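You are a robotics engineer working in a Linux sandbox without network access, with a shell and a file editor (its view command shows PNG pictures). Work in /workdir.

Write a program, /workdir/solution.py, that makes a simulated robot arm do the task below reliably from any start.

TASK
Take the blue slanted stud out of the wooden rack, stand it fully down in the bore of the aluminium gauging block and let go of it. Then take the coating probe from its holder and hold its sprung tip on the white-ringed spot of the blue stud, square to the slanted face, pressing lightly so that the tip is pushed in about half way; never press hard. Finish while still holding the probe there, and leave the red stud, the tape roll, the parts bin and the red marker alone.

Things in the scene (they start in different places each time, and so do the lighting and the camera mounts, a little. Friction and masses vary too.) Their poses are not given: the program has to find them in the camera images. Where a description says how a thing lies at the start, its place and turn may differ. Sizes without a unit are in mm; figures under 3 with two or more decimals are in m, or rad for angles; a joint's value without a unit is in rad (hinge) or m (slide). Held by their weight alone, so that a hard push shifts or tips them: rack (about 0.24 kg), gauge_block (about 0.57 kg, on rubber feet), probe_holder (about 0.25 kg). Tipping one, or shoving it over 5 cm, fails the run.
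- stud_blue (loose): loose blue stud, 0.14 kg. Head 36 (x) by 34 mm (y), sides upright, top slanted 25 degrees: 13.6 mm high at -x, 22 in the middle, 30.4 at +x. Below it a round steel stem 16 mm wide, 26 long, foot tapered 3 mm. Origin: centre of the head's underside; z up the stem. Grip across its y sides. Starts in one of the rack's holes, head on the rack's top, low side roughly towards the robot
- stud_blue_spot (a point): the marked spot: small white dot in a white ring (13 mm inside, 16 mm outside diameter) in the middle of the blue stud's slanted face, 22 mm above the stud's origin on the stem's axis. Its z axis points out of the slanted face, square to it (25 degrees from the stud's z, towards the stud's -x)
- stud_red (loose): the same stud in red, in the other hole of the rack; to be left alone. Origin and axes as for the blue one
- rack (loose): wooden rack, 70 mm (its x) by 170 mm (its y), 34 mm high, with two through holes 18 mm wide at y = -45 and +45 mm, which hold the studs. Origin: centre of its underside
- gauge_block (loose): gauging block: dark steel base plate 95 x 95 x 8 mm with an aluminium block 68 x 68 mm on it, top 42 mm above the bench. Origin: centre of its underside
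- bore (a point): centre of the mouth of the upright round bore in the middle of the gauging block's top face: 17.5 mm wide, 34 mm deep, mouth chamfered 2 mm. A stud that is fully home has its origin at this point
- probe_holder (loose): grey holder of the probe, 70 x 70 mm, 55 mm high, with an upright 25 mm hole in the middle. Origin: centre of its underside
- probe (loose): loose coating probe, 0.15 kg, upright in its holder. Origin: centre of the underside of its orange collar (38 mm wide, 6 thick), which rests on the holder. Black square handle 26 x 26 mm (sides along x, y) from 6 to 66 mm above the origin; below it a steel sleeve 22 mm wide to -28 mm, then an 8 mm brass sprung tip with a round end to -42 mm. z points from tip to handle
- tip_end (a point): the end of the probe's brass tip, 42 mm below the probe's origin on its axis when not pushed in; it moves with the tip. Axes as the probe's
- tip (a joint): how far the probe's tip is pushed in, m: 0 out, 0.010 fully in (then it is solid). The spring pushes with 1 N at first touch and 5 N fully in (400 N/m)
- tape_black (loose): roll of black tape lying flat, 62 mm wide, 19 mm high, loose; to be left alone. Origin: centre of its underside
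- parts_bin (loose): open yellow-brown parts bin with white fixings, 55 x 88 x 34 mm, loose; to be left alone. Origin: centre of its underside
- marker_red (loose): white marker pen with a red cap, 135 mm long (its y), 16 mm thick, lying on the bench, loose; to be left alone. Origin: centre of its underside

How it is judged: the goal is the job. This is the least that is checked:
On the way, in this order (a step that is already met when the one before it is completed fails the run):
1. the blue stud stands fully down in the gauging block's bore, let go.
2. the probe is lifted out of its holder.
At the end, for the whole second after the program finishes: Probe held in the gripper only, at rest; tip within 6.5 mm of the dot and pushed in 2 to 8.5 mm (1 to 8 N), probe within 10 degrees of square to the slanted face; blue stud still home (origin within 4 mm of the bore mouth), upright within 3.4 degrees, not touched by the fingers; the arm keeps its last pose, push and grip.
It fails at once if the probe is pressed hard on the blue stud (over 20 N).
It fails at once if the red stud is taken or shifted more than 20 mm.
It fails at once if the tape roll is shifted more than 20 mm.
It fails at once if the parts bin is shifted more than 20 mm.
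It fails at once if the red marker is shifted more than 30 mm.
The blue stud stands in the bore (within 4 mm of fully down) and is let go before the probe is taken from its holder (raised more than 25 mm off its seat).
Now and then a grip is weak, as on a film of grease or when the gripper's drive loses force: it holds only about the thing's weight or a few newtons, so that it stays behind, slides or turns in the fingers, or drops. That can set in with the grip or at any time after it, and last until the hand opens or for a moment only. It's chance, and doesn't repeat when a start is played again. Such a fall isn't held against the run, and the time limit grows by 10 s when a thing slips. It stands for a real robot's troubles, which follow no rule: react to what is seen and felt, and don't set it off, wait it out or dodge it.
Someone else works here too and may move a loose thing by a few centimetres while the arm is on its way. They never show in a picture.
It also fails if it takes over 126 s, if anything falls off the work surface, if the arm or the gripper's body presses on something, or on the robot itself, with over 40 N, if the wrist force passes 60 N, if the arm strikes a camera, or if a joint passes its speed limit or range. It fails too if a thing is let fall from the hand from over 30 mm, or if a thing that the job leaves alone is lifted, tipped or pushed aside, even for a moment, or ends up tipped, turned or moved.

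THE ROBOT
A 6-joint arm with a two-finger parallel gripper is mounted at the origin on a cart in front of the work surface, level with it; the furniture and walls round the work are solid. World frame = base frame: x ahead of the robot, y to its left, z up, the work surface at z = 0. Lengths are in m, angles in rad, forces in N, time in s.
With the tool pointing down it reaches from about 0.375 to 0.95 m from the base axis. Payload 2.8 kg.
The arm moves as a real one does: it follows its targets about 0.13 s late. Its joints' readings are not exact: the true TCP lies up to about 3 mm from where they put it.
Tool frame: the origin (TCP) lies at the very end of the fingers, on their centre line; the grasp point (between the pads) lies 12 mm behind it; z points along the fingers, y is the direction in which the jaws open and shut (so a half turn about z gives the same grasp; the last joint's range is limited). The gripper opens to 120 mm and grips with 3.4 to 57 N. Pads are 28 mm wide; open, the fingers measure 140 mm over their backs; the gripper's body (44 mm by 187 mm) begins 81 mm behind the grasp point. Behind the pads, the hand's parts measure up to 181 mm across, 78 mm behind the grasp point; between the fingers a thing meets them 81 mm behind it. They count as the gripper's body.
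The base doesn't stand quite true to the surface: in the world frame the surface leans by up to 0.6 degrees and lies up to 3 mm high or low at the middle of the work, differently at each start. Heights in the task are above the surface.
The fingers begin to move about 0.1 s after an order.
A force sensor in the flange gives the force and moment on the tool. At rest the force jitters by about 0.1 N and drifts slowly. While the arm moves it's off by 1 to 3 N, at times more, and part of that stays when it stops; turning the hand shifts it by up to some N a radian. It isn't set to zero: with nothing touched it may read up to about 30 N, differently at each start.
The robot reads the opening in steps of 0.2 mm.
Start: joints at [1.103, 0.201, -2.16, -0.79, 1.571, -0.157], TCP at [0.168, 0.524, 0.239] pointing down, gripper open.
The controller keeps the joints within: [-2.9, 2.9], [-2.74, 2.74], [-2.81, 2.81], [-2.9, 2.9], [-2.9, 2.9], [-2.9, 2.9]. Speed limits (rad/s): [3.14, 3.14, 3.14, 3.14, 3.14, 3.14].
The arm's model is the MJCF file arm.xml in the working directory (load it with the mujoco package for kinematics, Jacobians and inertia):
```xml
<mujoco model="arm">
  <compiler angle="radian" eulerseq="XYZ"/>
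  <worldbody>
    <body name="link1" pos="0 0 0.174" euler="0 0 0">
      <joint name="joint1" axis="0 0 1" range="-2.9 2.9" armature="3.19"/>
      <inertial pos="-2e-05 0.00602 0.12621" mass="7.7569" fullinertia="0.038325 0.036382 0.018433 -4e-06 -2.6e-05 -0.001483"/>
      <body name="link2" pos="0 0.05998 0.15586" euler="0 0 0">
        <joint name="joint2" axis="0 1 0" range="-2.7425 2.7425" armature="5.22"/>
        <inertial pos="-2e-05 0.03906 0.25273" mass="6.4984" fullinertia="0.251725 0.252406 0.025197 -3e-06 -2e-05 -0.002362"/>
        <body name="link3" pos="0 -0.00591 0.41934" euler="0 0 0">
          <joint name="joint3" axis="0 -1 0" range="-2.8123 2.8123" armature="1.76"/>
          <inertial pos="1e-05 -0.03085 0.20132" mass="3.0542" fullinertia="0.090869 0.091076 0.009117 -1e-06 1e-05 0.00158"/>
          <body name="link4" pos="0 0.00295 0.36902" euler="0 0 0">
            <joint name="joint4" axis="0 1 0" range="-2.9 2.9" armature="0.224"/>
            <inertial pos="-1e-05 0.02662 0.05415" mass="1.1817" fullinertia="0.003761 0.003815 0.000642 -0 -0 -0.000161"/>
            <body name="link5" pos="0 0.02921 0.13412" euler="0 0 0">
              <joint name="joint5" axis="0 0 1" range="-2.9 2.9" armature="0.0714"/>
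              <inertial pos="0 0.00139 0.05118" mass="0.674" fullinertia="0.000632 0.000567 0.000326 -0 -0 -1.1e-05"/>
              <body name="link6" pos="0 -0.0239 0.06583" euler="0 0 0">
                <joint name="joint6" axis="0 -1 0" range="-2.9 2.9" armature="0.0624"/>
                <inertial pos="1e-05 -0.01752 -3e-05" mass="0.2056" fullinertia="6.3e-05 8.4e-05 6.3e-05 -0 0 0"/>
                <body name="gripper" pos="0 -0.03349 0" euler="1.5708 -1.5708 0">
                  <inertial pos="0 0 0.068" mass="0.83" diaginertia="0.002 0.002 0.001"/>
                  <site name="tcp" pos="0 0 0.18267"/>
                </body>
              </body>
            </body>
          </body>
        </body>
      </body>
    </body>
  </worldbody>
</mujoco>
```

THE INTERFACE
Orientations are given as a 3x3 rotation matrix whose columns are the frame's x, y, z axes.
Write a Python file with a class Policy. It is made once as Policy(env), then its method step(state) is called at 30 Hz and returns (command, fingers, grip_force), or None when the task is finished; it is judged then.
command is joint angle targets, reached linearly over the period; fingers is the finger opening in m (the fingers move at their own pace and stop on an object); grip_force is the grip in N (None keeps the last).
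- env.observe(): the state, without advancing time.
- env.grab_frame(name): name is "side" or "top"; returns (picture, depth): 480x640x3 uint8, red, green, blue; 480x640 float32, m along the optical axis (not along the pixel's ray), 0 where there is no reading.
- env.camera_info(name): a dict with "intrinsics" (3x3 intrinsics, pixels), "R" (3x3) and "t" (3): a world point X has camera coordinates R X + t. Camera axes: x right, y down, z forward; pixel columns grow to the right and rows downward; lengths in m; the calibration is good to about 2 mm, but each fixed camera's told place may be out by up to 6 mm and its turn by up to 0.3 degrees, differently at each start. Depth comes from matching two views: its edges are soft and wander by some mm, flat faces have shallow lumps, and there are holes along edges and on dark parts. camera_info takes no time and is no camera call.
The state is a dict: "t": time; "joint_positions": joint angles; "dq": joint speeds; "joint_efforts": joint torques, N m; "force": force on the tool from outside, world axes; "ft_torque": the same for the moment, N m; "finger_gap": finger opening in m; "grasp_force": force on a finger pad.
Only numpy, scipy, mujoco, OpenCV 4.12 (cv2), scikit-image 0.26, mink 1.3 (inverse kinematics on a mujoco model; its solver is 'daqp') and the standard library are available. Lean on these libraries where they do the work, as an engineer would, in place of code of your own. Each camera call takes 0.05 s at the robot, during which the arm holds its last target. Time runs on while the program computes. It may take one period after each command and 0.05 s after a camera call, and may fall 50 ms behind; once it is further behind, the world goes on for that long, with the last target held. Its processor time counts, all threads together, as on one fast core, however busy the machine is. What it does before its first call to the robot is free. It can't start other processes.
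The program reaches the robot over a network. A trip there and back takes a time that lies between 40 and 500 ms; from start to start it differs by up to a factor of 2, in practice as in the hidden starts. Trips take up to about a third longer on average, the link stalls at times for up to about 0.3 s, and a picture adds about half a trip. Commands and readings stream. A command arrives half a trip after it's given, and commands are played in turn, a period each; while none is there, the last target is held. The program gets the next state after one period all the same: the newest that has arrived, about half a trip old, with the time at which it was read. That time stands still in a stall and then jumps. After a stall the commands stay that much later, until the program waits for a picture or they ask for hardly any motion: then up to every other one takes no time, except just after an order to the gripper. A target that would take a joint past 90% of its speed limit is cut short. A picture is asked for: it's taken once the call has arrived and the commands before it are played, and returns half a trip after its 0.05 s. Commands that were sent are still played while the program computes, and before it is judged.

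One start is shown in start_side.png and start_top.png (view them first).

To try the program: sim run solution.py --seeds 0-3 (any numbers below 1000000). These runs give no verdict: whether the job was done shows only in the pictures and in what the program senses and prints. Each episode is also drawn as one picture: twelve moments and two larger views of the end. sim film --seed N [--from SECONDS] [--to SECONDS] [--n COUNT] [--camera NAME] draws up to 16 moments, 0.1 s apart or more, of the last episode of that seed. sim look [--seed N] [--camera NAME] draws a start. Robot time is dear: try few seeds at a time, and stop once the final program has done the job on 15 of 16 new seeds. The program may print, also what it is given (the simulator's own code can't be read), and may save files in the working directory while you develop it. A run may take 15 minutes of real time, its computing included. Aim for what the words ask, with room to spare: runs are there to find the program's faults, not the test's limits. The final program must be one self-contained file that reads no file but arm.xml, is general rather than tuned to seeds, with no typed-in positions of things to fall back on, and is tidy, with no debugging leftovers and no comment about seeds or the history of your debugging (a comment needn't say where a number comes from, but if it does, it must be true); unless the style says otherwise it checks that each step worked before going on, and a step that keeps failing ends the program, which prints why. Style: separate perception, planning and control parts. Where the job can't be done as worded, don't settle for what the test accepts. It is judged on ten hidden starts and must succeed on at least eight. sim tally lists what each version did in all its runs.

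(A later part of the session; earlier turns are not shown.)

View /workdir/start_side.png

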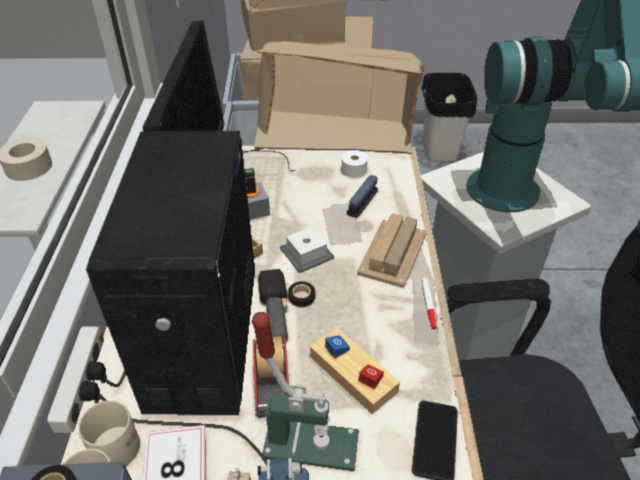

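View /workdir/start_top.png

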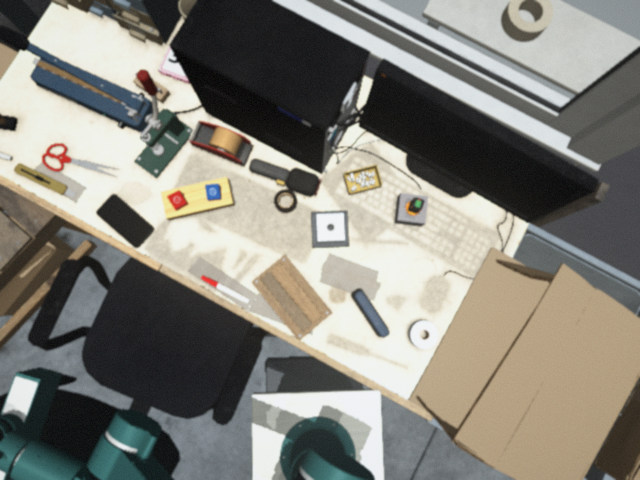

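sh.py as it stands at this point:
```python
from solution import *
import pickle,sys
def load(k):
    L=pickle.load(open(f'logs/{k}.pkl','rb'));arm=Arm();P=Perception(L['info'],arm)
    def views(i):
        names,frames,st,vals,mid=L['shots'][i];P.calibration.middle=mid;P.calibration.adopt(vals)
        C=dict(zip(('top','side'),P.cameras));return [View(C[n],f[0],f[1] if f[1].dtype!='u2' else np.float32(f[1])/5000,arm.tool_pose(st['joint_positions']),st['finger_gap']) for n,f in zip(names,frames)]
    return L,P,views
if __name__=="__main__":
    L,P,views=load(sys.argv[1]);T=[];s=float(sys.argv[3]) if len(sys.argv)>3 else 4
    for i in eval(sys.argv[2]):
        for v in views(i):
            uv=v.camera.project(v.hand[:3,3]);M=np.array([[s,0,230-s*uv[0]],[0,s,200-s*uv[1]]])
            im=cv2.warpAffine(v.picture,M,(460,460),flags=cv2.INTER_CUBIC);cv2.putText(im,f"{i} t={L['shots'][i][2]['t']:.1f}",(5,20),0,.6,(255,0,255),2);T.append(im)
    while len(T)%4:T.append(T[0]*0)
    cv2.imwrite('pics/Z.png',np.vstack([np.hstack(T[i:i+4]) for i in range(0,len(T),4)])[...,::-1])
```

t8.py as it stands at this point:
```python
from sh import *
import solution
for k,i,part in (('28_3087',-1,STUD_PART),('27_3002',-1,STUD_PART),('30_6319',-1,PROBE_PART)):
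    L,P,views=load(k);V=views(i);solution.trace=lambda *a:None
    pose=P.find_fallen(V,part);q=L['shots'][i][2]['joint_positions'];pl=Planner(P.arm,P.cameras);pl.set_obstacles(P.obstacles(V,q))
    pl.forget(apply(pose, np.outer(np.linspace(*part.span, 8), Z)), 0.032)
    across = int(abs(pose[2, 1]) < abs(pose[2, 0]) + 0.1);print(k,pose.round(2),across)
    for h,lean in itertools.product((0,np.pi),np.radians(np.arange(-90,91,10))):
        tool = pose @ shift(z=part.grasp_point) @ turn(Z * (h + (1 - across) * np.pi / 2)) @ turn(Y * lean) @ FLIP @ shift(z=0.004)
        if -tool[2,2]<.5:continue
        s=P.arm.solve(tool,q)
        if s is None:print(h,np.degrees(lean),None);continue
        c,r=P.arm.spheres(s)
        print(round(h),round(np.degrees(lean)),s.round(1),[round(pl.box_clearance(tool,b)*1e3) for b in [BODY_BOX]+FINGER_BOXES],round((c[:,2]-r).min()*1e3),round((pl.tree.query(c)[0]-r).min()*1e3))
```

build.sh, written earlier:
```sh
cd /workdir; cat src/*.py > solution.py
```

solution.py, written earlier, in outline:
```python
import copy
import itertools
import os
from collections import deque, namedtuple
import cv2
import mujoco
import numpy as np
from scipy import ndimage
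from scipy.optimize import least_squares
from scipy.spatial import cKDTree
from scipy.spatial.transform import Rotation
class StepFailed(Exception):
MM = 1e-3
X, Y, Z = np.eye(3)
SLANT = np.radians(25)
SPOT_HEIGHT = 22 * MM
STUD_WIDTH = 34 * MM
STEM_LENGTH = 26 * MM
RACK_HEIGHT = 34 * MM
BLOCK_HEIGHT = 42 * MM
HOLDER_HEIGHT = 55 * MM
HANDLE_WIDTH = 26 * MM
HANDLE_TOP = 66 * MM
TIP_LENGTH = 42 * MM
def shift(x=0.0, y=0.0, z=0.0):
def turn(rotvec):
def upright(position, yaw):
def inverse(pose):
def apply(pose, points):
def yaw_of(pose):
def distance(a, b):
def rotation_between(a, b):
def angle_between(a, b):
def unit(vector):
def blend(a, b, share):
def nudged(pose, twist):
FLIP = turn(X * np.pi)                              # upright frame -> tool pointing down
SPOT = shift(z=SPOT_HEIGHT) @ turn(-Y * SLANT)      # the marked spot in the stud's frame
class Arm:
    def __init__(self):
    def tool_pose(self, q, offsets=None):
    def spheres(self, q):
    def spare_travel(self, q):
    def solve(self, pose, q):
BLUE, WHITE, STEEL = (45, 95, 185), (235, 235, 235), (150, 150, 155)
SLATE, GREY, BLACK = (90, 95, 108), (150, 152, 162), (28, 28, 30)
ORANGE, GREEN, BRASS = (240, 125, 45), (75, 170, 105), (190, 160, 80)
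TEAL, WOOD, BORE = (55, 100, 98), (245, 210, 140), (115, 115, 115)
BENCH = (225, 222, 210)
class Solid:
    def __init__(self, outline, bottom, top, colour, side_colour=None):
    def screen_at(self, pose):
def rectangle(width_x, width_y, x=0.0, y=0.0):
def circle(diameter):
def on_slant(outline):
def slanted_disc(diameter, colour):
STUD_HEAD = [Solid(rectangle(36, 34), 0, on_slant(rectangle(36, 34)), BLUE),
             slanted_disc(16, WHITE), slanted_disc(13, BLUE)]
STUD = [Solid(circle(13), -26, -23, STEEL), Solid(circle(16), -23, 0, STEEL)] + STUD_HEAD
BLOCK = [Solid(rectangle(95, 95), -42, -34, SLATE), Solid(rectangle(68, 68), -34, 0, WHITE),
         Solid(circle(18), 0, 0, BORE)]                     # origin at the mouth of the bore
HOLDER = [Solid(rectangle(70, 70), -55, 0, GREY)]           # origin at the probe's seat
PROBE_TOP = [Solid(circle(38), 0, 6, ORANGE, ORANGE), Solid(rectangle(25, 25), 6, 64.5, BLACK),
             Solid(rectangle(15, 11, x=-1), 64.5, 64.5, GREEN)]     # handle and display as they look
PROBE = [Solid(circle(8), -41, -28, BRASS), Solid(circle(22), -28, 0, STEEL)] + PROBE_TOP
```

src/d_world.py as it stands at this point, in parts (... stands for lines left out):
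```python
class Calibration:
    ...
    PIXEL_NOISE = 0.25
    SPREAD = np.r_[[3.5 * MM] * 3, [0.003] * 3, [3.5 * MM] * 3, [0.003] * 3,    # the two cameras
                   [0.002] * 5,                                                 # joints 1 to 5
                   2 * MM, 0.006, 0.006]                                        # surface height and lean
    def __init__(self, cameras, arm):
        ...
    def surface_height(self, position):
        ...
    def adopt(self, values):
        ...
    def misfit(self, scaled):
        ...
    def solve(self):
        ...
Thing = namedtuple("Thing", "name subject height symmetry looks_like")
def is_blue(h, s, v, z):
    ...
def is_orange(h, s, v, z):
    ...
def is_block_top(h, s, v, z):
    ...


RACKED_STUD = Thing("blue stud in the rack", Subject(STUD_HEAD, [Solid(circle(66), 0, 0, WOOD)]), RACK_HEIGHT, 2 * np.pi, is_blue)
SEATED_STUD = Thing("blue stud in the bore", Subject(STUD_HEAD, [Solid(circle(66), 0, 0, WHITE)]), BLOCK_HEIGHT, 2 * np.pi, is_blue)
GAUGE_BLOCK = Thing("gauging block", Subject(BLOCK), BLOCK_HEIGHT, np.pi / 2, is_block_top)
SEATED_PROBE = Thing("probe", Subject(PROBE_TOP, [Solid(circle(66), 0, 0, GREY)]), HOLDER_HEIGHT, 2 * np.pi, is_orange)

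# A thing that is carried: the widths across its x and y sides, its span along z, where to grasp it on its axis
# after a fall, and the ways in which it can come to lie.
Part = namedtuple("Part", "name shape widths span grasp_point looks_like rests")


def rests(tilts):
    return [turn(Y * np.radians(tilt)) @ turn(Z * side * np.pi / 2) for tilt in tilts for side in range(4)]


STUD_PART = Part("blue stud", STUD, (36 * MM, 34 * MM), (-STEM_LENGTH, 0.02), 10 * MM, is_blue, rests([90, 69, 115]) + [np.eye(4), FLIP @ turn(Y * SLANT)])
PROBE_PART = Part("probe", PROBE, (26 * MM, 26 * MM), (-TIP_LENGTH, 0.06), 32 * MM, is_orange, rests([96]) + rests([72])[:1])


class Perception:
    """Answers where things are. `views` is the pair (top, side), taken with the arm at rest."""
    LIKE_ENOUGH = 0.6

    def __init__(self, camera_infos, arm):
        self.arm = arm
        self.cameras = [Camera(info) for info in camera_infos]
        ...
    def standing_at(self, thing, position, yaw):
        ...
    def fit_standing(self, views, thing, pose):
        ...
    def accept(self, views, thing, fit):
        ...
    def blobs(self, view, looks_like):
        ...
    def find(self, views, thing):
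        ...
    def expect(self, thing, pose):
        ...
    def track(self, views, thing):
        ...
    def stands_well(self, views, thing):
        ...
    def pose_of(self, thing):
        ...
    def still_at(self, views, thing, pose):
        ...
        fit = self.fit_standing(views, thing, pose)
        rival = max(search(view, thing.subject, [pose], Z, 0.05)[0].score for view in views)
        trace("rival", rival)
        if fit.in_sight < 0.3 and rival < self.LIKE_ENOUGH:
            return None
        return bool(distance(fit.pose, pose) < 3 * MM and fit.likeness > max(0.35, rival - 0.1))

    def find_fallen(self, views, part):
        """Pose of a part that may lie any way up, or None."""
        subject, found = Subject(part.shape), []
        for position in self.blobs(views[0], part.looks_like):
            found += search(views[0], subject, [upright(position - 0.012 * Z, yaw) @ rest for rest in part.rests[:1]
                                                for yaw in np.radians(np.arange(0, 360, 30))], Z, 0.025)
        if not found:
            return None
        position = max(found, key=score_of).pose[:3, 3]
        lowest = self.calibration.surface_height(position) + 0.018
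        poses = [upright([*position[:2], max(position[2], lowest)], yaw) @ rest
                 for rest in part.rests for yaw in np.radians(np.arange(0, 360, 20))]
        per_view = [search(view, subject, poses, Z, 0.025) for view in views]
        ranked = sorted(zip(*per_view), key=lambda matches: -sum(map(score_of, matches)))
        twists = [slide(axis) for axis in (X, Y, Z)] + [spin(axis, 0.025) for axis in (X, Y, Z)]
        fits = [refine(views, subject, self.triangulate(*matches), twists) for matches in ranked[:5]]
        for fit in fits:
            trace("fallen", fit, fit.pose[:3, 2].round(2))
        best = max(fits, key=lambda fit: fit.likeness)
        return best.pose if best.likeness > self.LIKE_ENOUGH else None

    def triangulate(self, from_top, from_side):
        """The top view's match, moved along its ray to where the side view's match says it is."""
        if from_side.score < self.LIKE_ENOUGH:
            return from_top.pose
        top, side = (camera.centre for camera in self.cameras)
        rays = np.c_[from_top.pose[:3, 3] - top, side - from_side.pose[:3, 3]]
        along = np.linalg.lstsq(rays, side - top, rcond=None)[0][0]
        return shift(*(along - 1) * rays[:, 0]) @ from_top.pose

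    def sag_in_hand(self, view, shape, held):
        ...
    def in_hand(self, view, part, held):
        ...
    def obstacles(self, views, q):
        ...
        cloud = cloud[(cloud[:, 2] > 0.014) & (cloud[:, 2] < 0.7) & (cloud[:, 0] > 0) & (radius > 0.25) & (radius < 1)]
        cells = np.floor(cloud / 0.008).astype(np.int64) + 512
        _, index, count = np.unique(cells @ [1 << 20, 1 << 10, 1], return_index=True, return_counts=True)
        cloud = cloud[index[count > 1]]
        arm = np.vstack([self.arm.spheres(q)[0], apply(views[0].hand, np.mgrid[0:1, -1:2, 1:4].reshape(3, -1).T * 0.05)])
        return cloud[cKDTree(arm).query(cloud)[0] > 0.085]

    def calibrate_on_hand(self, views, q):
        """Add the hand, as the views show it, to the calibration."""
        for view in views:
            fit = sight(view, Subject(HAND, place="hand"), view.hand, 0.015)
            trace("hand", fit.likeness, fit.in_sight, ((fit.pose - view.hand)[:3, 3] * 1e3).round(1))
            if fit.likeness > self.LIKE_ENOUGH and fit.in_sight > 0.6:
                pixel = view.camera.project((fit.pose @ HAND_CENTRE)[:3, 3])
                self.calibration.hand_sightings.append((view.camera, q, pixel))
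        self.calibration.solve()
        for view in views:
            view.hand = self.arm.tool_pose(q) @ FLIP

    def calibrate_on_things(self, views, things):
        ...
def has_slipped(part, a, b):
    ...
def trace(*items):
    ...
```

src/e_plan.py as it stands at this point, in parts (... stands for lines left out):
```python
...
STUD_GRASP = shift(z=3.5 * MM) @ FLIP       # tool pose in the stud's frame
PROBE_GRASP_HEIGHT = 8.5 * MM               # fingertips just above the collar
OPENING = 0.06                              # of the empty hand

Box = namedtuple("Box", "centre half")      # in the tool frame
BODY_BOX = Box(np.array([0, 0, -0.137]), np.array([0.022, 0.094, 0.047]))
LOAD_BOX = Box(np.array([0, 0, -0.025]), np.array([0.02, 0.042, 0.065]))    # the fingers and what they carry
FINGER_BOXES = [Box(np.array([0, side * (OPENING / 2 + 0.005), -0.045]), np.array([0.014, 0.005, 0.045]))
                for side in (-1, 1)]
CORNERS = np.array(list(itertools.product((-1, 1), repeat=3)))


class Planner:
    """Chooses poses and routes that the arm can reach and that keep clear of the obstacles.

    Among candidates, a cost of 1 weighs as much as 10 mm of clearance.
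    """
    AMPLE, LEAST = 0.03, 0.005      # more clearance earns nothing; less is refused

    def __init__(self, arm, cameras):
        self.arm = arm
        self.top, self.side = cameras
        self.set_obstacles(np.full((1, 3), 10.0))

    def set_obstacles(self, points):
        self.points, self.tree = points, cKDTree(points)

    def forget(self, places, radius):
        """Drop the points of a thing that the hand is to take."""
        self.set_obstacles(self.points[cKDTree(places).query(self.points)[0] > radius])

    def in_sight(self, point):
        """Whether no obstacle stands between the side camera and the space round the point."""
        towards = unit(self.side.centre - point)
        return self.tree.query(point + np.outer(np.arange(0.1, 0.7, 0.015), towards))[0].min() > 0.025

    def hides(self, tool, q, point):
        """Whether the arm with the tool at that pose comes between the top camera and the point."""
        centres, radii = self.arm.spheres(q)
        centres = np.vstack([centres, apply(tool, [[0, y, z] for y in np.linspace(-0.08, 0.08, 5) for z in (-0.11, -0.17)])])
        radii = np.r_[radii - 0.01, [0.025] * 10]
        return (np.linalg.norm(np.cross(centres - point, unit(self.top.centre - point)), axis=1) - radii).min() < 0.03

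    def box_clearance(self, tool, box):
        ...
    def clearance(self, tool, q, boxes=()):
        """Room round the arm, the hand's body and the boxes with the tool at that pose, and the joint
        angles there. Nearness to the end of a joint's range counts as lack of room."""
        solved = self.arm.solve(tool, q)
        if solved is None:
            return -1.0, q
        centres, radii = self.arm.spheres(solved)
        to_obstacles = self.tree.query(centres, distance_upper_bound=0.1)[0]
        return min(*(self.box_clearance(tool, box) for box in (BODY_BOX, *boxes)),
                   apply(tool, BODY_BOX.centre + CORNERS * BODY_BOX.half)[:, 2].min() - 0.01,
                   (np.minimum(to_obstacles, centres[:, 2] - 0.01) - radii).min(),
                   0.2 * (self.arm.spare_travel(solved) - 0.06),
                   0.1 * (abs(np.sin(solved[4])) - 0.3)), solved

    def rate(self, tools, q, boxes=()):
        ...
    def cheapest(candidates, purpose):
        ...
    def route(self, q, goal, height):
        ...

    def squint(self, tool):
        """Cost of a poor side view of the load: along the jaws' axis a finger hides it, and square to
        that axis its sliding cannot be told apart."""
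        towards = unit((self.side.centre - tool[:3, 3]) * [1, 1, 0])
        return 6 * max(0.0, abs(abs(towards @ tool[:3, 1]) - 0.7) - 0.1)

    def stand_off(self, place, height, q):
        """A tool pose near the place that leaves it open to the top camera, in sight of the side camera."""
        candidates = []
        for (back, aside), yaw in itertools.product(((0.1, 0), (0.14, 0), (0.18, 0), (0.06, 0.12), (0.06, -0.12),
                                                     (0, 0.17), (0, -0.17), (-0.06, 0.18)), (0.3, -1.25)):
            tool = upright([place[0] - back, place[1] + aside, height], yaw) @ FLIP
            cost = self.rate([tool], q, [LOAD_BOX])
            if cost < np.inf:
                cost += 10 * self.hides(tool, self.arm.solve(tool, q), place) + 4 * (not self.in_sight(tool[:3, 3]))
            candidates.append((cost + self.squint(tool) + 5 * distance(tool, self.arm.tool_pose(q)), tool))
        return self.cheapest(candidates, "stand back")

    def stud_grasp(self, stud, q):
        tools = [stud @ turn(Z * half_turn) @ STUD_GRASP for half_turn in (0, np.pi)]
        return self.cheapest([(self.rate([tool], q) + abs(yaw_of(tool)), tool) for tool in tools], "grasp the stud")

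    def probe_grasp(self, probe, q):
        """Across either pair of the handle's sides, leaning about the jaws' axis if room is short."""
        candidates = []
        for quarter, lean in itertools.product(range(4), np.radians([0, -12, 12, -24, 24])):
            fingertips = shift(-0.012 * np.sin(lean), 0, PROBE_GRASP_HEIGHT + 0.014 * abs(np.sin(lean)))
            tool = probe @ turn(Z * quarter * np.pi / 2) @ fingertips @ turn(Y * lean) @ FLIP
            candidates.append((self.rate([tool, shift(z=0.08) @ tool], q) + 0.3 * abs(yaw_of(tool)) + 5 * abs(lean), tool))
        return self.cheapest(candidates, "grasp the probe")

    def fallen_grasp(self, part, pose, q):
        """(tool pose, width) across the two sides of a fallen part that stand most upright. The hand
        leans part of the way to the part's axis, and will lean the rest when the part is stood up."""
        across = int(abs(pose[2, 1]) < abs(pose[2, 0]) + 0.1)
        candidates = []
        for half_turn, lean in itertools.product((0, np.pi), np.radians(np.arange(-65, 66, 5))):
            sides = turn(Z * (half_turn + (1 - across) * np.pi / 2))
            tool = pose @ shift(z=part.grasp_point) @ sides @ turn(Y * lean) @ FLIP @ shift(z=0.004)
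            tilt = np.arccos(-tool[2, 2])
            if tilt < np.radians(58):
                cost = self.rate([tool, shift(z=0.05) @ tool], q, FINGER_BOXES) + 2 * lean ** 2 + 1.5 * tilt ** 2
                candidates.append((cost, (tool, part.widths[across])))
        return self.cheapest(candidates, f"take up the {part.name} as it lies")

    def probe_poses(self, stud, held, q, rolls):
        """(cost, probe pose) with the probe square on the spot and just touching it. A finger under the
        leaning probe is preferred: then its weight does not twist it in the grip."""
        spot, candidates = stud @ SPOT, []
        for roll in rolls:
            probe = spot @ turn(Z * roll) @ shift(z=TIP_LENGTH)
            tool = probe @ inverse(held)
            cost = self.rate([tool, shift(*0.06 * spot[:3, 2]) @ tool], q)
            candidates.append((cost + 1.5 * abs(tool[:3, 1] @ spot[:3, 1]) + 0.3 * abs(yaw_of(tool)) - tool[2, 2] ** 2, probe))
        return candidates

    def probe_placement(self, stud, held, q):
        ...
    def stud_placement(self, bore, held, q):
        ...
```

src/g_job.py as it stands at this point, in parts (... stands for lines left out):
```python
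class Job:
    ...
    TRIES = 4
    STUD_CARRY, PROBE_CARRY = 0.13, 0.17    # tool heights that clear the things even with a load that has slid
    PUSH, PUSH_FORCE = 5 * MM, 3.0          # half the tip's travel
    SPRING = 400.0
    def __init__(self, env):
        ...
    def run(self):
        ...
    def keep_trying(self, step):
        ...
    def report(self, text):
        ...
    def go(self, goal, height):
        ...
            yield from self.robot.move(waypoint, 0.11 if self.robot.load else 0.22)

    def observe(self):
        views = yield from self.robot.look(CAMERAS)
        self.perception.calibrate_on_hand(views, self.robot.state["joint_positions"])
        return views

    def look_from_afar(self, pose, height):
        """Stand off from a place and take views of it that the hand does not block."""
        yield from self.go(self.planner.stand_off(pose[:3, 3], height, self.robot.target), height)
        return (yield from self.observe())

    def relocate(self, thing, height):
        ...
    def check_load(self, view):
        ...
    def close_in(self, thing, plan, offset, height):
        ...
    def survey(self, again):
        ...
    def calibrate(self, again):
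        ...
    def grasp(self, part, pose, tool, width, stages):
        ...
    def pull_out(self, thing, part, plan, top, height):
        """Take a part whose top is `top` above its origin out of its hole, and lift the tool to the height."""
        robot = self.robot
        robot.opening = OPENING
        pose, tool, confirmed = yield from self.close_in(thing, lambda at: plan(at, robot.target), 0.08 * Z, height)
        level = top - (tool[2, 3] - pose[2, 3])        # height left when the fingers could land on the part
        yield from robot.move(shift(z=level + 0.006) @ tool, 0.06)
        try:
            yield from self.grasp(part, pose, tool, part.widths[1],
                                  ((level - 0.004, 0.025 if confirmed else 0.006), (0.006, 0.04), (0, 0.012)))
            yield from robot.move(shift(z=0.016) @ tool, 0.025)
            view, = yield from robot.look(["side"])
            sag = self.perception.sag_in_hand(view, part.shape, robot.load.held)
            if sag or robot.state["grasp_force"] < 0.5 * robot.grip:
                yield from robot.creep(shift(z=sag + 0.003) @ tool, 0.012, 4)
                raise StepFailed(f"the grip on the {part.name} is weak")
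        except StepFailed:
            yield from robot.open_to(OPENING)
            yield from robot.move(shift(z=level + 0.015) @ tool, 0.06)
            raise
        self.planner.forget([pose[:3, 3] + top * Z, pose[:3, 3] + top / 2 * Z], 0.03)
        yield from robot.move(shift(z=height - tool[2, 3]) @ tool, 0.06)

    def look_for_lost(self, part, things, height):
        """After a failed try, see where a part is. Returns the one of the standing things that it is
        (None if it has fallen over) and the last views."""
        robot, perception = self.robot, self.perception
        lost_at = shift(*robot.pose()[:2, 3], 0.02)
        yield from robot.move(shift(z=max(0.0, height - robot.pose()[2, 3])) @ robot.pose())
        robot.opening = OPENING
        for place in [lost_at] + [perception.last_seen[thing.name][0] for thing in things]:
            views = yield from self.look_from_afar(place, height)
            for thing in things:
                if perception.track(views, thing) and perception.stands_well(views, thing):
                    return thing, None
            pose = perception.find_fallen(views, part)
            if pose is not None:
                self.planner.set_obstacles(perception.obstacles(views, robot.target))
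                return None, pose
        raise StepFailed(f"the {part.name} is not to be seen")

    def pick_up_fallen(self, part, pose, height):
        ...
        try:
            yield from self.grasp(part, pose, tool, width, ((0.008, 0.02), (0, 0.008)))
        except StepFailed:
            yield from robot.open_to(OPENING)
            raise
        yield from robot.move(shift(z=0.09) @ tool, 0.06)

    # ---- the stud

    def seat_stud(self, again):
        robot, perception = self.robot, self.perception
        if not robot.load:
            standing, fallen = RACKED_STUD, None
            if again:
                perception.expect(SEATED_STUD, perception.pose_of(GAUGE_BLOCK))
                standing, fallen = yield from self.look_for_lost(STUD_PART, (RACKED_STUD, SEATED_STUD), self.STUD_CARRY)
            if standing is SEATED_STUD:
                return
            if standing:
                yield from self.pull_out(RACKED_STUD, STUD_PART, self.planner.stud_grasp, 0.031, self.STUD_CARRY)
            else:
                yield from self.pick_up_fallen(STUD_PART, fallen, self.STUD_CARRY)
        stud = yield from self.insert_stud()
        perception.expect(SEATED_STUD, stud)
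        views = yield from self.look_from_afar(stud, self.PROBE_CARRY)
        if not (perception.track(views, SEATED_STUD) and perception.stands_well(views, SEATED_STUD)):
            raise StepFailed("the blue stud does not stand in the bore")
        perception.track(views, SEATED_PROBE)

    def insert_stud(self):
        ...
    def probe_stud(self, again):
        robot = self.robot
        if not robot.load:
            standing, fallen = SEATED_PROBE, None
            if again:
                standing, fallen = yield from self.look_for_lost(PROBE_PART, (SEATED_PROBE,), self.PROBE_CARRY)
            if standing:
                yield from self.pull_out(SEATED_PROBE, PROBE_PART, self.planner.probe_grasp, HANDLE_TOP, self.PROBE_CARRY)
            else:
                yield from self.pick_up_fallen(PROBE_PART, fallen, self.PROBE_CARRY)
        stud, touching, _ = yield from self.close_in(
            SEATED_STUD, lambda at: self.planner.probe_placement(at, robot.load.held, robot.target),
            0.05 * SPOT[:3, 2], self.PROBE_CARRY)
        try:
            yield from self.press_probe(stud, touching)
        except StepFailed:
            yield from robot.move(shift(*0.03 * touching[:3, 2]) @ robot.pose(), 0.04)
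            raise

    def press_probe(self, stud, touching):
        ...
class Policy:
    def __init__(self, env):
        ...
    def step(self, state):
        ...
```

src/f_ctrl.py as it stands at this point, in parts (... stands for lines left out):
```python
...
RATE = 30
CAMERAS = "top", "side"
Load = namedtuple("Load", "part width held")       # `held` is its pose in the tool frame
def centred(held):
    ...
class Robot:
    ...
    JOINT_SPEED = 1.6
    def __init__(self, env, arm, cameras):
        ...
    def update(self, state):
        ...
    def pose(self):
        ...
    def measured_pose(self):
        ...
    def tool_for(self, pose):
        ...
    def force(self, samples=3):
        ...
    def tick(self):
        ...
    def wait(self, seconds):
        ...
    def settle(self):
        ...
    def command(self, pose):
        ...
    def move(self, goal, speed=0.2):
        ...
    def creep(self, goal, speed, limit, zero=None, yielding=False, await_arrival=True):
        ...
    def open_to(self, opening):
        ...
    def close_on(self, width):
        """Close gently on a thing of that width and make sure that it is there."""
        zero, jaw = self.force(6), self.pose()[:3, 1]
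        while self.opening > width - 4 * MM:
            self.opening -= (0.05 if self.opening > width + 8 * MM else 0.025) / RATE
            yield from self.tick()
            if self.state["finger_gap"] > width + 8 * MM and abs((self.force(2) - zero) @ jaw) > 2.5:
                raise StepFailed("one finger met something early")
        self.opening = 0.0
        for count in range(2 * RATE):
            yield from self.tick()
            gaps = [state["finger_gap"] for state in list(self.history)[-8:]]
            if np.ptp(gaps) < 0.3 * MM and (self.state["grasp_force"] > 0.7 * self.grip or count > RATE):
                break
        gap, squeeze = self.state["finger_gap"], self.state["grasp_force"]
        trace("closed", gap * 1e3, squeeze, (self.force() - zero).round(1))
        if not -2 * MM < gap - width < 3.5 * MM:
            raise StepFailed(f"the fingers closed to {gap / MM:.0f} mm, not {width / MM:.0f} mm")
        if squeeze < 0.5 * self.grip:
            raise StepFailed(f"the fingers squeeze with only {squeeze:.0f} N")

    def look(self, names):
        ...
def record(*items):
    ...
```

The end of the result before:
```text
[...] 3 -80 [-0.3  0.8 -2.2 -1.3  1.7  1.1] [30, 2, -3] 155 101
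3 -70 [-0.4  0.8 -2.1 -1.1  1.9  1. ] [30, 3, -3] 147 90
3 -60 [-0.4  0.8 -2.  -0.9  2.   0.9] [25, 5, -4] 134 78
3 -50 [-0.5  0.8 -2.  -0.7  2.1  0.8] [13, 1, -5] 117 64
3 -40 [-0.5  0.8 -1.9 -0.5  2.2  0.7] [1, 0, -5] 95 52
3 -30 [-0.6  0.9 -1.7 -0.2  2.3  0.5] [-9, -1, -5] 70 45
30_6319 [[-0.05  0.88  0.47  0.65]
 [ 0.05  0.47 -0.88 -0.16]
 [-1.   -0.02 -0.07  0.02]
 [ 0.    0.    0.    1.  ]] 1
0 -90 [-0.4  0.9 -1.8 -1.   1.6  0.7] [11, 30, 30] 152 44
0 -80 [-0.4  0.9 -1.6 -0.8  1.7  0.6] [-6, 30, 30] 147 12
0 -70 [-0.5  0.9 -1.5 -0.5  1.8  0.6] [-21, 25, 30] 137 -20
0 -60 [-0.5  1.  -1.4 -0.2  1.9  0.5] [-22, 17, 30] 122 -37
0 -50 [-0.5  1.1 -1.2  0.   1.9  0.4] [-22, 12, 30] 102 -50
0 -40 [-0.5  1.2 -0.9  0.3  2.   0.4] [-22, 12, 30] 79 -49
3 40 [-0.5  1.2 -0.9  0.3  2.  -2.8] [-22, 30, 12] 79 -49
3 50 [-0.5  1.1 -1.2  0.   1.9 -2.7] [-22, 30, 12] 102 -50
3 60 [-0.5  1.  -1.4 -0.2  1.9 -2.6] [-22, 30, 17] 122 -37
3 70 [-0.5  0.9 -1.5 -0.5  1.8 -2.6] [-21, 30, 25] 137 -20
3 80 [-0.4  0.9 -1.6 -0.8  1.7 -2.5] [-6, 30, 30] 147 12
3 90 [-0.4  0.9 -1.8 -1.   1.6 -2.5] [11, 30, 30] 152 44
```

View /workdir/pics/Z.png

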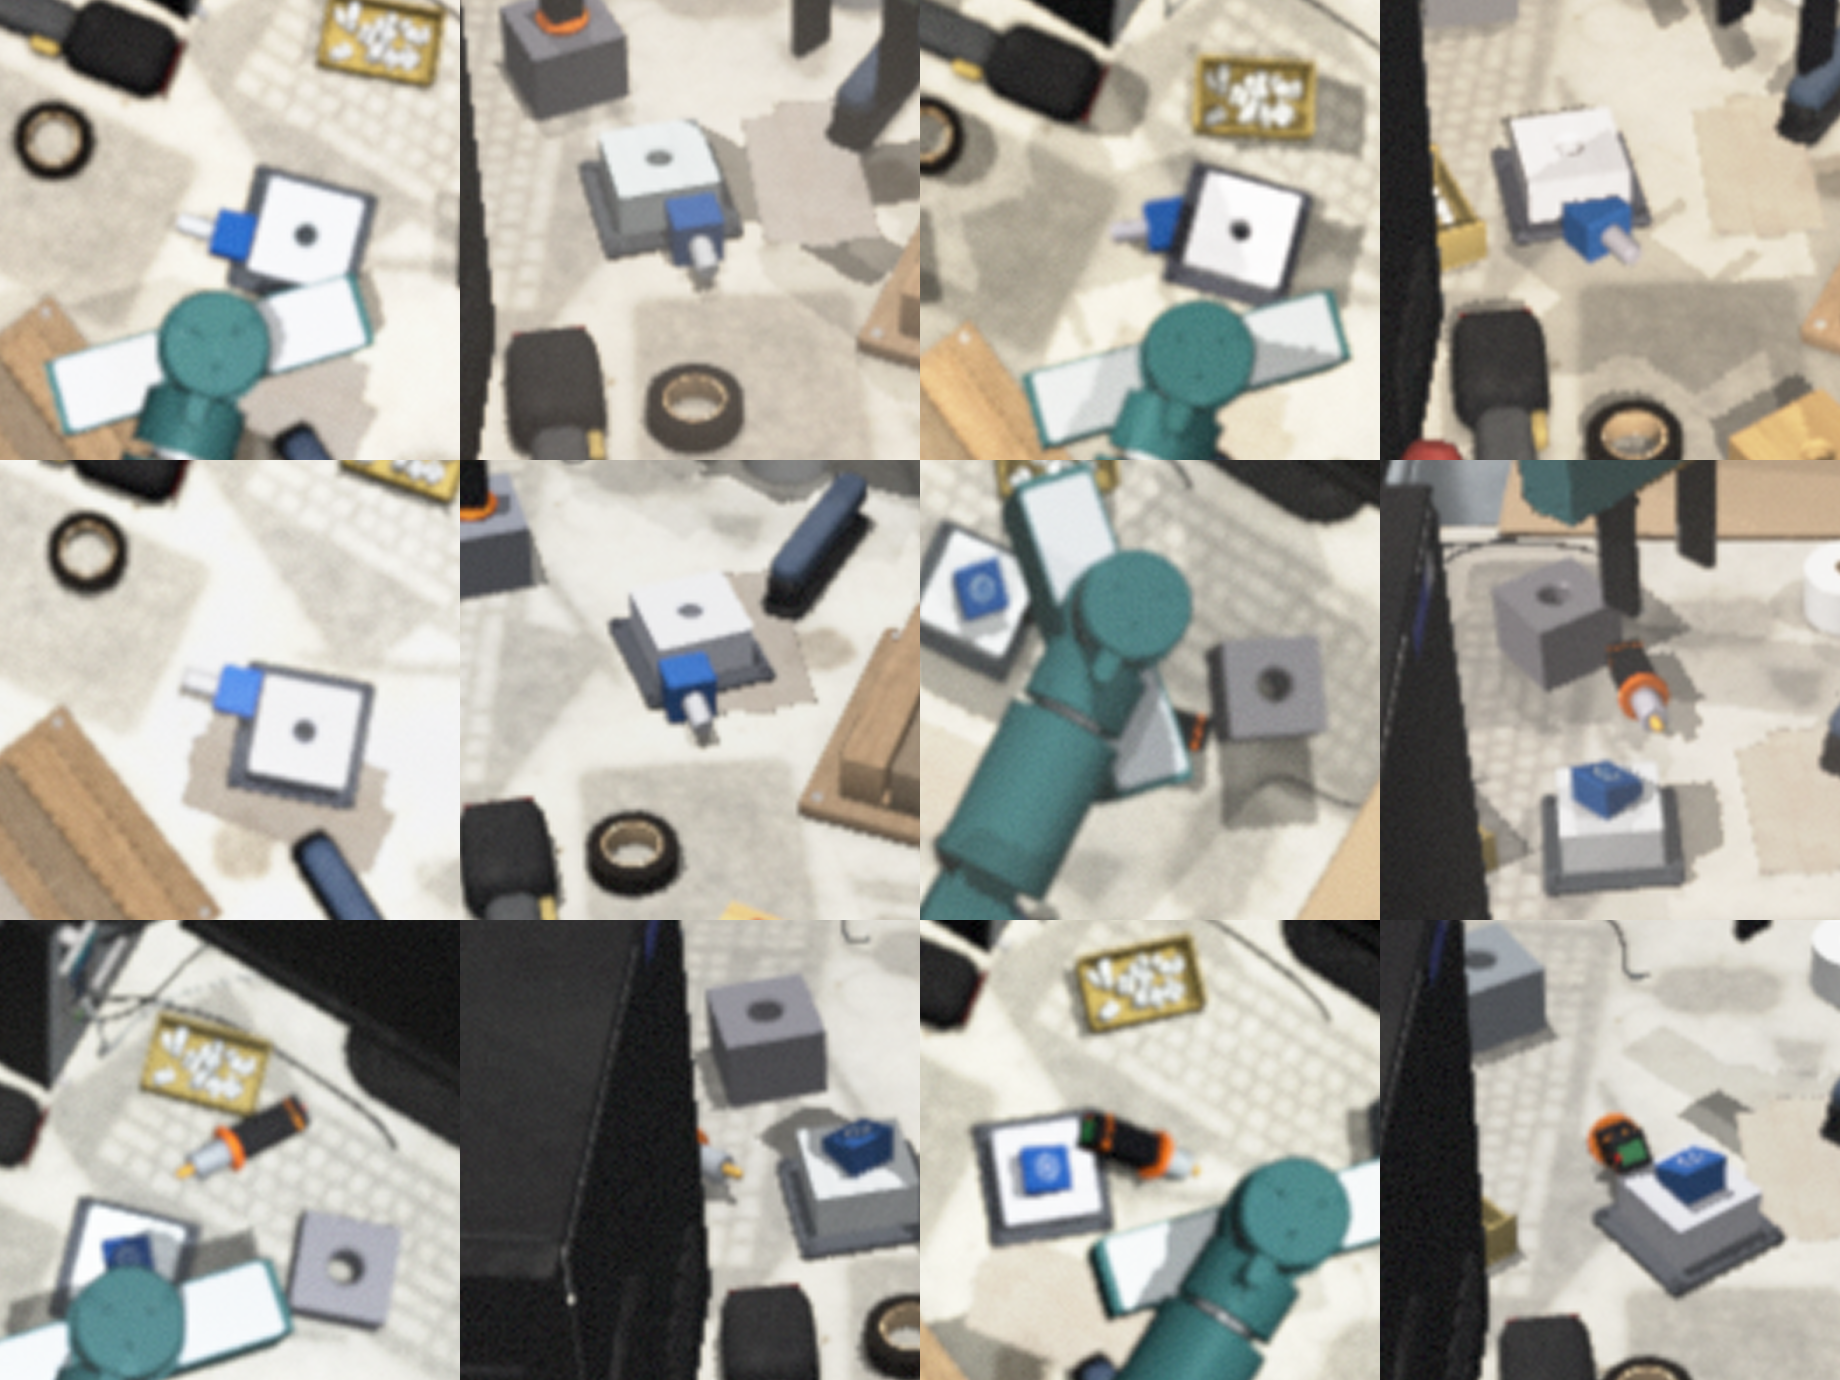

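```bash
cd /workdir; python - <<'E'
s=open('src/d_world.py').read()
a=s.index('# A thing that is carried');b=s.index('class Perception')
s=s[:a]+'''# A thing that is carried: the widths across its x and y sides, its span along z, where on its axis
# to grasp it after a fall (best first), and the ways in which it can come to lie (flat ones first).
Part = namedtuple("Part", "name shape widths span grasp_points looks_like rests")


def lying(tilts, sides):
    return [turn(Y * np.radians(tilt)) @ turn(Z * side * np.pi / 2) for tilt in tilts for side in range(sides)]


STUD_PART = Part("blue stud", STUD, (36 * MM, 34 * MM), (-STEM_LENGTH, 0.02), (0.010, 0.005, 0.0), is_blue,
                 lying([90, 69, 115], 4) + [np.eye(4), FLIP @ turn(Y * SLANT)])
PROBE_PART = Part("probe", PROBE, (26 * MM, 26 * MM), (-TIP_LENGTH, 0.06), (0.032, 0.024, 0.042), is_orange,
                  lying([96], 4) + lying([72, 55, 35], 1))


'''+s[b:]
a=s.index('    def find_fallen');b=s.index('    def triangulate')
s=s[:a]+'''    def find_fallen(self, views, part):
        """Pose of a part that may lie any way up, or None."""
        subject, found = Subject(part.shape), []
        for position in self.blobs(views[0], part.looks_like)[:5]:
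            poses = [upright(position - 0.012 * Z, yaw) @ rest
                     for rest in (part.rests[0], part.rests[-2]) for yaw in np.radians(np.arange(0, 360, 30))]
            found += search(views[0], subject, poses, Z, 0.02)
        if not found:
            return None
        position = max(found, key=score_of).pose[:3, 3]
        position[2] = max(position[2], self.calibration.surface_height(position) + 0.018)
        poses = [upright(position, yaw) @ rest for rest in part.rests for yaw in np.radians(np.arange(0, 360, 20))]
        per_view = [search(view, subject, poses, Z, 0.025) for view in views]
        ranked = sorted(zip(*per_view), key=lambda matches: -sum(map(score_of, matches)))
        twists = [slide(axis) for axis in (X, Y, Z)] + [spin(axis, 0.025) for axis in (X, Y, Z)]
        fits = [refine(views, subject, self.triangulate(*matches), twists) for matches in ranked[:6]]
        for fit in fits:
            trace("fallen", fit, fit.pose[:3, 2].round(2))
        best = max(fits, key=lambda fit: fit.likeness)
        return best.pose if best.likeness > 0.55 else None

'''+s[b:]
s=s.replace('''    def calibrate_on_hand''','''    def free_places(self, view):
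        """Points on the surface with nothing but bare surface for some centimetres around."""
        cell, count = 0.01, 100         # a grid of 1 m ahead of the robot and 0.5 m to either side
        points = view.points()[view.depth > 0]
        grid = dict(bins=count, range=[[0, 1], [-0.5, 0.5]])
        readings = np.histogram2d(*points[:, :2].T, **grid)[0]
        heights = np.histogram2d(*points[:, :2].T, weights=points[:, 2], **grid)[0] / np.maximum(readings, 1)
        bare = (readings > 3) & (np.abs(heights - np.median(heights[(readings > 3) & (np.abs(heights) < 0.02)])) < 0.009)
        places = (np.argwhere(ndimage.distance_transform_edt(bare)[::3, ::3] * cell > 0.055) * 3 + 0.5) * cell - [0, 0.5]
        return [np.r_[place, self.calibration.surface_height(place)] for place in places]

    def calibrate_on_hand''')
open('src/d_world.py','w').write(s)

s=open('src/e_plan.py').read()
s=s.replace('''FINGER_BOXES = [Box(np.array([0, side * (OPENING / 2 + 0.005), -0.045]), np.array([0.014, 0.005, 0.045]))
                for side in (-1, 1)]
''','''# The open fingers, slimmed by as much as the depth's soft edges swell the obstacles.
FINGER_BOXES = [Box(np.array([0, side * 0.031, -0.05]), np.array([0.008, 0.0, 0.045])) for side in (-1, 1)]
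''')
s=s.replace('''    def hides(self, tool, q, point):
        """Whether the arm with the tool at that pose comes between the top camera and the point."""''','''    def open_round(self, tool, q, point):
        """How far round the point the top camera sees past the arm with the tool at that pose."""''').replace("- radii).min() < 0.03","- radii).min()")
a=s.index('    def stand_off');b=s.index('    def stud_grasp')
s=s[:a]+'''    def stand_off(self, place, radius, height, q):
        """A tool pose in sight of the side camera that leaves the radius round a place open to the top one."""
        candidates = []
        for (back, aside), yaw in itertools.product(self.STAND_OFFS, (0.3, -1.25)):
            tool = upright([place[0] - back, place[1] + aside, height], yaw) @ FLIP
            cost = self.rate([tool], q, [LOAD_BOX])
            if cost < np.inf:
                cost += 300 * max(0.0, radius - self.open_round(tool, self.arm.solve(tool, q), place))
                cost += 4 * (not self.in_sight(tool[:3, 3]))
            candidates.append((cost + self.squint(tool) + 5 * distance(tool, self.arm.tool_pose(q)), tool))
        return self.cheapest(candidates, "stand back")

'''+s[b:]
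s=s.replace('''less is refused
''','''less is refused
    STAND_OFFS = ((0.1, 0), (0.14, 0), (0.18, 0), (0.06, 0.12), (0.06, -0.12), (0, 0.17), (0, -0.17),
                  (-0.06, 0.18), (0.1, 0.28), (0.1, -0.28), (0, 0.3))       # towards the robot, to its left
    STEEPEST = np.radians(58)       # of the hand, from straight down
''')
a=s.index('    def fallen_grasp');b=s.index('    def probe_poses')
s=s[:a]+'''    def side_grasps(self, part, pose, points, leans):
        """(tool pose, width, lean) across the two sides of a lying part that stand most upright."""
        across = int(abs(pose[2, 1]) < abs(pose[2, 0]) + 0.1)
        for point, half_turn, lean in itertools.product(points, (0, np.pi), leans):
            sides = turn(Z * (half_turn + (1 - across) * np.pi / 2))
            tool = pose @ shift(z=point) @ sides @ turn(Y * lean) @ FLIP @ shift(z=0.004)
            if -tool[2, 2] > np.cos(self.STEEPEST):
                yield tool, part.widths[across], lean

    def fallen_grasp(self, part, pose, q):
        """(tool pose, width, whether the part can be stood up in that grasp) for a fallen part."""
        candidates = []
        for rank, point in enumerate(part.grasp_points):
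            for tool, width, lean in self.side_grasps(part, pose, [point], np.radians(np.arange(-180, 180, 15))):
                usable = abs(lean) < np.radians(50) and rank == 0
                cost = self.rate([tool, shift(z=0.05) @ tool], q, FINGER_BOXES) + 2 * tool[2, 2] + 0.3 * abs(yaw_of(tool))
                candidates.append((cost + 0.4 * rank + 2 * (not usable), (tool, width, usable)))
        return self.cheapest(candidates, f"take up the {part.name} as it lies")

    def lay_down(self, part, held, places, q):
        """(the part's pose, tool pose) for laying a part flat on one of the places and grasping it anew,
        with the hand leaning half way to its axis. The hand leans the other half when it is stood up."""
        here = self.arm.tool_pose(q)[:3, 3]
        vertices = np.vstack([solid.vertices for solid in part.shape])
        candidates = []
        for place, yaw, rest in itertools.product(sorted(places, key=lambda place: np.linalg.norm(place - here))[:10],
                                                  np.radians(np.arange(0, 360, 45)), part.rests[:4]):
            laid = upright(place - apply(rest, vertices)[:, 2].min() * Z, yaw) @ rest
            tool = laid @ inverse(held)
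            if abs(tool[2, 1]) > 0.2 or -tool[2, 2] < np.cos(self.STEEPEST):
                continue
            anew = min((grasp[0] for grasp in self.side_grasps(part, laid, part.grasp_points[:1], np.radians([-45, 45]))),
                       key=lambda other: angle_between(tool, other))
            cost = self.rate([tool, anew], q, FINGER_BOXES) + 3 * np.linalg.norm(place - here) + 0.3 * abs(yaw_of(anew))
            candidates.append((cost + tool[2, 2], (laid, anew)))
        return self.cheapest(candidates, f"lay the {part.name} down")

'''+s[b:]
open('src/e_plan.py','w').write(s)

s=open('src/g_job.py').read()
s=s.replace("def look_from_afar(self, pose, height):","def look_from_afar(self, pose, height, radius=0.03):").replace("stand_off(pose[:3, 3], height,","stand_off(pose[:3, 3], radius, height,")
a=s.index('    def look_for_lost');b=s.index('    # ---- the stud')
s=s[:a]+'''    def take(self, part, things, height, again):
        """Get a part into the hand. `things` are the ways in which it may be standing: first, where it
        belongs at the start. After a failed try, look for it wherever it may have gone.

        Returns the thing as which it was found standing, None if it was picked up fallen.
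        """
        robot, perception = self.robot, self.perception
        if not again:
            return things[0]
        lost_at = shift(*robot.pose()[:2, 3], 0.02)
        yield from robot.move(shift(z=max(0.0, height - robot.pose()[2, 3])) @ robot.pose())
        robot.opening = OPENING
        at_start = perception.last_seen[things[0].name][0]
        for place, radius in ((lost_at, 0.04 if distance(lost_at, at_start) < 0.05 else 0.12), (at_start, 0.12)):
            views = yield from self.look_from_afar(place, self.PROBE_CARRY, radius)
            for thing in things:
                if perception.track(views, thing) and perception.stands_well(views, thing):
                    return thing
            pose = perception.find_fallen(views, part)
            if pose is not None:
                return (yield from self.pick_up_fallen(part, pose, views))
        raise StepFailed(f"the {part.name} is not to be seen")

    def pick_up_fallen(self, part, pose, views):
        robot, planner = self.robot, self.planner
        self.report(f"the {part.name} has fallen; picking it up")
        planner.set_obstacles(np.vstack([self.perception.obstacles(views, robot.target), planner.furniture()]))
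        planner.forget(apply(pose, np.outer(np.linspace(*part.span, 8), Z)), 0.03)
        tool, width, usable = planner.fallen_grasp(part, pose, robot.target)
        robot.opening = width + 0.018
        try:
            yield from self.go(shift(z=0.05) @ tool, self.STUD_CARRY)
            yield from robot.settle()
            yield from self.grasp(part, pose, tool, width, ((0.01, 0.015), (0, 0.008)))
            yield from robot.move(shift(z=0.08) @ tool, 0.06)
            if not usable:
                laid, tool = planner.lay_down(part, robot.load.held, self.perception.free_places(views[0]), robot.target)
                yield from self.go(shift(z=0.008) @ robot.tool_for(laid), 0.1)
                yield from robot.settle()
                yield from robot.creep(shift(z=-0.01) @ robot.pose(), 0.004, 3)
                yield from robot.open_to(width + 0.018)
                yield from robot.move(shift(z=0.01) @ robot.pose())
                yield from robot.move(shift(z=0.01) @ tool)
                yield from robot.settle()
                yield from self.grasp(part, laid, tool, width, [(0, 0.008)])
                yield from robot.move(shift(z=0.08) @ tool, 0.06)
        except StepFailed:
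            if not robot.load:
                yield from robot.open_to(width + 0.018)
            raise
        self.check_load((yield from self.look_from_afar(pose, self.PROBE_CARRY, radius=0.0))[1])

'''+s[b:]
a=s.index("        if not robot.load:\n            standing, fallen = RACKED");b=s.index("        stud = yield from self.insert_stud()")
s=s[:a]+'''        if not robot.load:
            perception.expect(SEATED_STUD, perception.pose_of(GAUGE_BLOCK))
            standing = (yield from self.regain(STUD_PART, RACKED_STUD, SEATED_STUD)) if again else RACKED_STUD
            if standing is SEATED_STUD:
                return
            if standing:
                yield from self.pull_out(RACKED_STUD, STUD_PART, self.planner.stud_grasp, 0.031, self.STUD_CARRY)
'''+s[b:]
a=s.index("        if not robot.load:\n            standing, fallen = SEATED_PROBE");b=s.index("        stud, touching, _ =")
s=s[:a]+'''        if not robot.load and (not again or (yield from self.regain(PROBE_PART, SEATED_PROBE))):
            yield from self.pull_out(SEATED_PROBE, PROBE_PART, self.planner.probe_grasp, HANDLE_TOP, self.PROBE_CARRY)
'''+s[b:]
a=s.index('    def take(');b=s.index('        lost_at =')
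s=s[:a]+'''    def regain(self, part, *things):
        """After a failed try, look for a part. If it is standing as one of the things (the first is how it
        started), return that thing. If it has fallen, pick it up and return None."""
        robot, perception = self.robot, self.perception
'''+s[b:]
s=s.replace("max(0.0, height - robot.pose()[2, 3])) @ robot.pose())\n        robot.opening","max(0.0, self.STUD_CARRY - robot.pose()[2, 3])) @ robot.pose())\n        robot.opening")
s=s.replace('< 0.5 * robot.grip','< 0.7 * robot.grip')
open('src/g_job.py','w').write(s)
s=open('src/f_ctrl.py').read().replace("squeeze < 0.5 * self.grip","squeeze < 0.7 * self.grip");open('src/f_ctrl.py','w').write(s)
s=open('src/e_plan.py').read().replace('''    def in_sight''','''    def furniture(self):
        """The points too high to belong to anything loose."""
        return self.points[self.points[:, 2] > 0.14]

    def in_sight''');open('src/e_plan.py','w').write(s)
E
sh build.sh
cat > t8.py <<'E'
from sh import *
import solution,time
for k,i,part in (('28_3087',-1,STUD_PART),('27_3002',-1,STUD_PART),('26_4470',-4,STUD_PART),('25_3244',-1,STUD_PART),('30_6319',-1,PROBE_PART),('32_8183',-2,PROBE_PART)):
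    L,P,views=load(k);V=views(i);t0=time.process_time()
    pose=P.find_fallen(V,part);q=L['shots'][i][2]['joint_positions'];pl=Planner(P.arm,P.cameras);pl.set_obstacles(P.obstacles(V,q))
    if pose is None:print(k,'none');continue
    pl.forget(apply(pose, np.outer(np.linspace(*part.span, 8), Z)), 0.03)
    try:
        tool,w,u=pl.fallen_grasp(part,pose,q);print(k,tool[:3,2].round(2),w,u);q=P.arm.solve(tool,q)
        fp=P.free_places(V[0]);laid,an=pl.lay_down(part,centred(inverse(tool)@pose),fp,q);print(len(fp),laid[:3,3].round(3),an[:3,2].round(2),time.process_time()-t0)
    except StepFailed as e:print(k,e)
E
python t8.py
```

```text
    fallen [539.9 -48.6  15.7] yaw 108.2 like 0.74 seen 1.00 [-0.26 -0.96  0.07]
    fallen [539.8 -48.8  15.6] yaw 104.3 like 0.74 seen 1.00 [-0.26 -0.96  0.08]
    fallen [540.1 -47.9  15.9] yaw -43.6 like 0.61 seen 1.00 [-0.26 -0.97  0.03]
    fallen [540.9 -47.7  16.9] yaw 167.3 like 0.61 seen 1.00 [-0.22 -0.97  0.02]
    fallen [531.5 -76.2  14.7] yaw 179.8 like 0.59 seen 1.00 [0.29 0.96 0.02]
    fallen [539.7 -49.1  15.3] yaw 29.0 like 0.70 seen 1.00 [-0.34 -0.93  0.1 ]
    choose take up the blue stud as it lies 2.89 32
28_3087 [ 0.03 -0.08 -1.  ] 0.034 False
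    choose lay the blue stud down 0.15 37
33 [ 0.395 -0.195  0.018] [ 0.5   0.5  -0.71] 2.1424526220000004
    fallen [561.2 -57.2  17.8] yaw 9.5 like 0.74 seen 1.00 [ 0.16 -0.99  0.02]
    fallen [562.1 -57.7  20.1] yaw 4.0 like 0.65 seen 1.00 [ 0.14 -0.99  0.01]
    fallen [559.7 -64.8  11.8] yaw 10.3 like 0.62 seen 1.00 [ 0.22 -0.89  0.4 ]
    fallen [562.7 -56.5  20.2] yaw -121.2 like 0.60 seen 1.00 [ 0.14 -0.99 -0.1 ]
    fallen [563.8 -59.6  22.2] yaw -5.4 like 0.57 seen 1.00 [-0.13 -0.89 -0.43]
    fallen [561.7 -55.2  19.5] yaw 8.1 like 0.72 seen 1.00 [ 0.14 -0.99 -0.01]
    choose take up the blue stud as it lies inf 0
27_3002 there is no room for the hand to take up the blue stud as it lies
    fallen [547.3 -94.6  21.1] yaw -92.5 like 0.71 seen 1.00 [ 0.1  -0.91 -0.4 ]
    fallen [547.5 -94.6  21.1] yaw -92.6 like 0.71 seen 1.00 [ 0.09 -0.91 -0.4 ]
    fallen [547.6 -94.8  21.9] yaw -173.0 like 0.64 seen 1.00 [ 0.14 -0.9  -0.42]
    fallen [547.  -95.1  21.7] yaw 0.1 like 0.63 seen 1.00 [-0.01 -0.92 -0.4 ]
    fallen [ 549.1 -122.2    9.7] yaw -93.8 like 0.56 seen 1.00 [-0.05  0.93  0.38]
    fallen [ 551.7 -122.6    9.6] yaw -98.7 like 0.55 seen 1.00 [-0.12  0.92  0.36]
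    choose take up the blue stud as it lies 2.9 38
26_4470 [ 0.08 -0.36 -0.93] 0.034 False
    choose lay the blue stud down 1.28 13
26 [ 0.485 -0.045  0.018] [ 0.5   0.5  -0.71] 2.1579042800000003
    fallen [ 724.6 -182.5   20.6] yaw -172.4 like 0.79 seen 1.00 [ 0.84 -0.06 -0.54]
    fallen [ 727.5 -182.1   22.3] yaw -3.1 like 0.78 seen 1.00 [ 0.35 -0.11 -0.93]
    fallen [ 744.6 -185.    19. ] yaw -75.9 like 0.73 seen 1.00 [-0.99  0.17 -0.03]
    fallen [ 727.3 -181.9   23. ] yaw 177.6 like 0.72 seen 1.00 [-0.15  0.1   0.98]
    fallen [ 744.3 -184.4   21.6] yaw 163.1 like 0.70 seen 0.99 [-0.88  0.1  -0.46]
    fallen [ 726.9 -181.7   25. ] yaw -3.8 like 0.78 seen 1.00 [ 0.35 -0.12 -0.93]
    choose take up the blue stud as it lies 3.01 2
25_3244 [ 0.45 -0.09 -0.89] 0.034 False
    choose lay the blue stud down inf 0
25_3244 there is no room for the hand to lay the blue stud down
    fallen [ 650.8 -156.7   16.1] yaw 152.4 like 0.68 seen 1.00 [ 0.47 -0.88 -0.06]
    fallen [ 650.8 -156.6   16.4] yaw 28.0 like 0.68 seen 1.00 [ 0.47 -0.88 -0.06]
    fallen [ 650.8 -156.6   16.4] yaw -28.9 like 0.68 seen 1.00 [ 0.47 -0.88 -0.06]
    fallen [ 650.8 -156.6   16.4] yaw -152.0 like 0.68 seen 1.00 [ 0.47 -0.88 -0.06]
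    fallen [ 652.3 -158.7   17.6] yaw 153.1 like 0.29 seen 1.00 [-0.43  0.84  0.33]
    fallen [ 705.  -173.9    7.1] yaw 87.5 like 0.34 seen 1.00 [0.09 0.7  0.71]
    choose take up the probe as it lies 0.82 22
30_6319 [ 0.06 -0.19 -0.98] 0.026000000000000002 False
    choose lay the probe down 0.5 10
45 [ 0.425 -0.195  0.019] [ 0.    0.78 -0.63] 2.222283214999999
    fallen [ 559.  -110.    55.9] yaw 64.8 like 0.23 seen 1.00 [0.11 0.81 0.57]
    fallen [599.3 -99.7  38.4] yaw -29.3 like 0.32 seen 1.00 [-0.43 -0.9   0.01]
    fallen [597.3 -97.8  45.6] yaw 44.1 like 0.33 seen 1.00 [-0.3  -0.86 -0.41]
    fallen [597.7 -97.9  45.1] yaw -23.4 like 0.33 seen 1.00 [-0.32 -0.88 -0.36]
    fallen [597.7 -97.9  45.1] yaw -134.0 like 0.33 seen 1.00 [-0.32 -0.88 -0.36]
    fallen [598.  -97.8  47. ] yaw 156.2 like 0.32 seen 1.00 [-0.3  -0.88 -0.36]
32_8183 none
```

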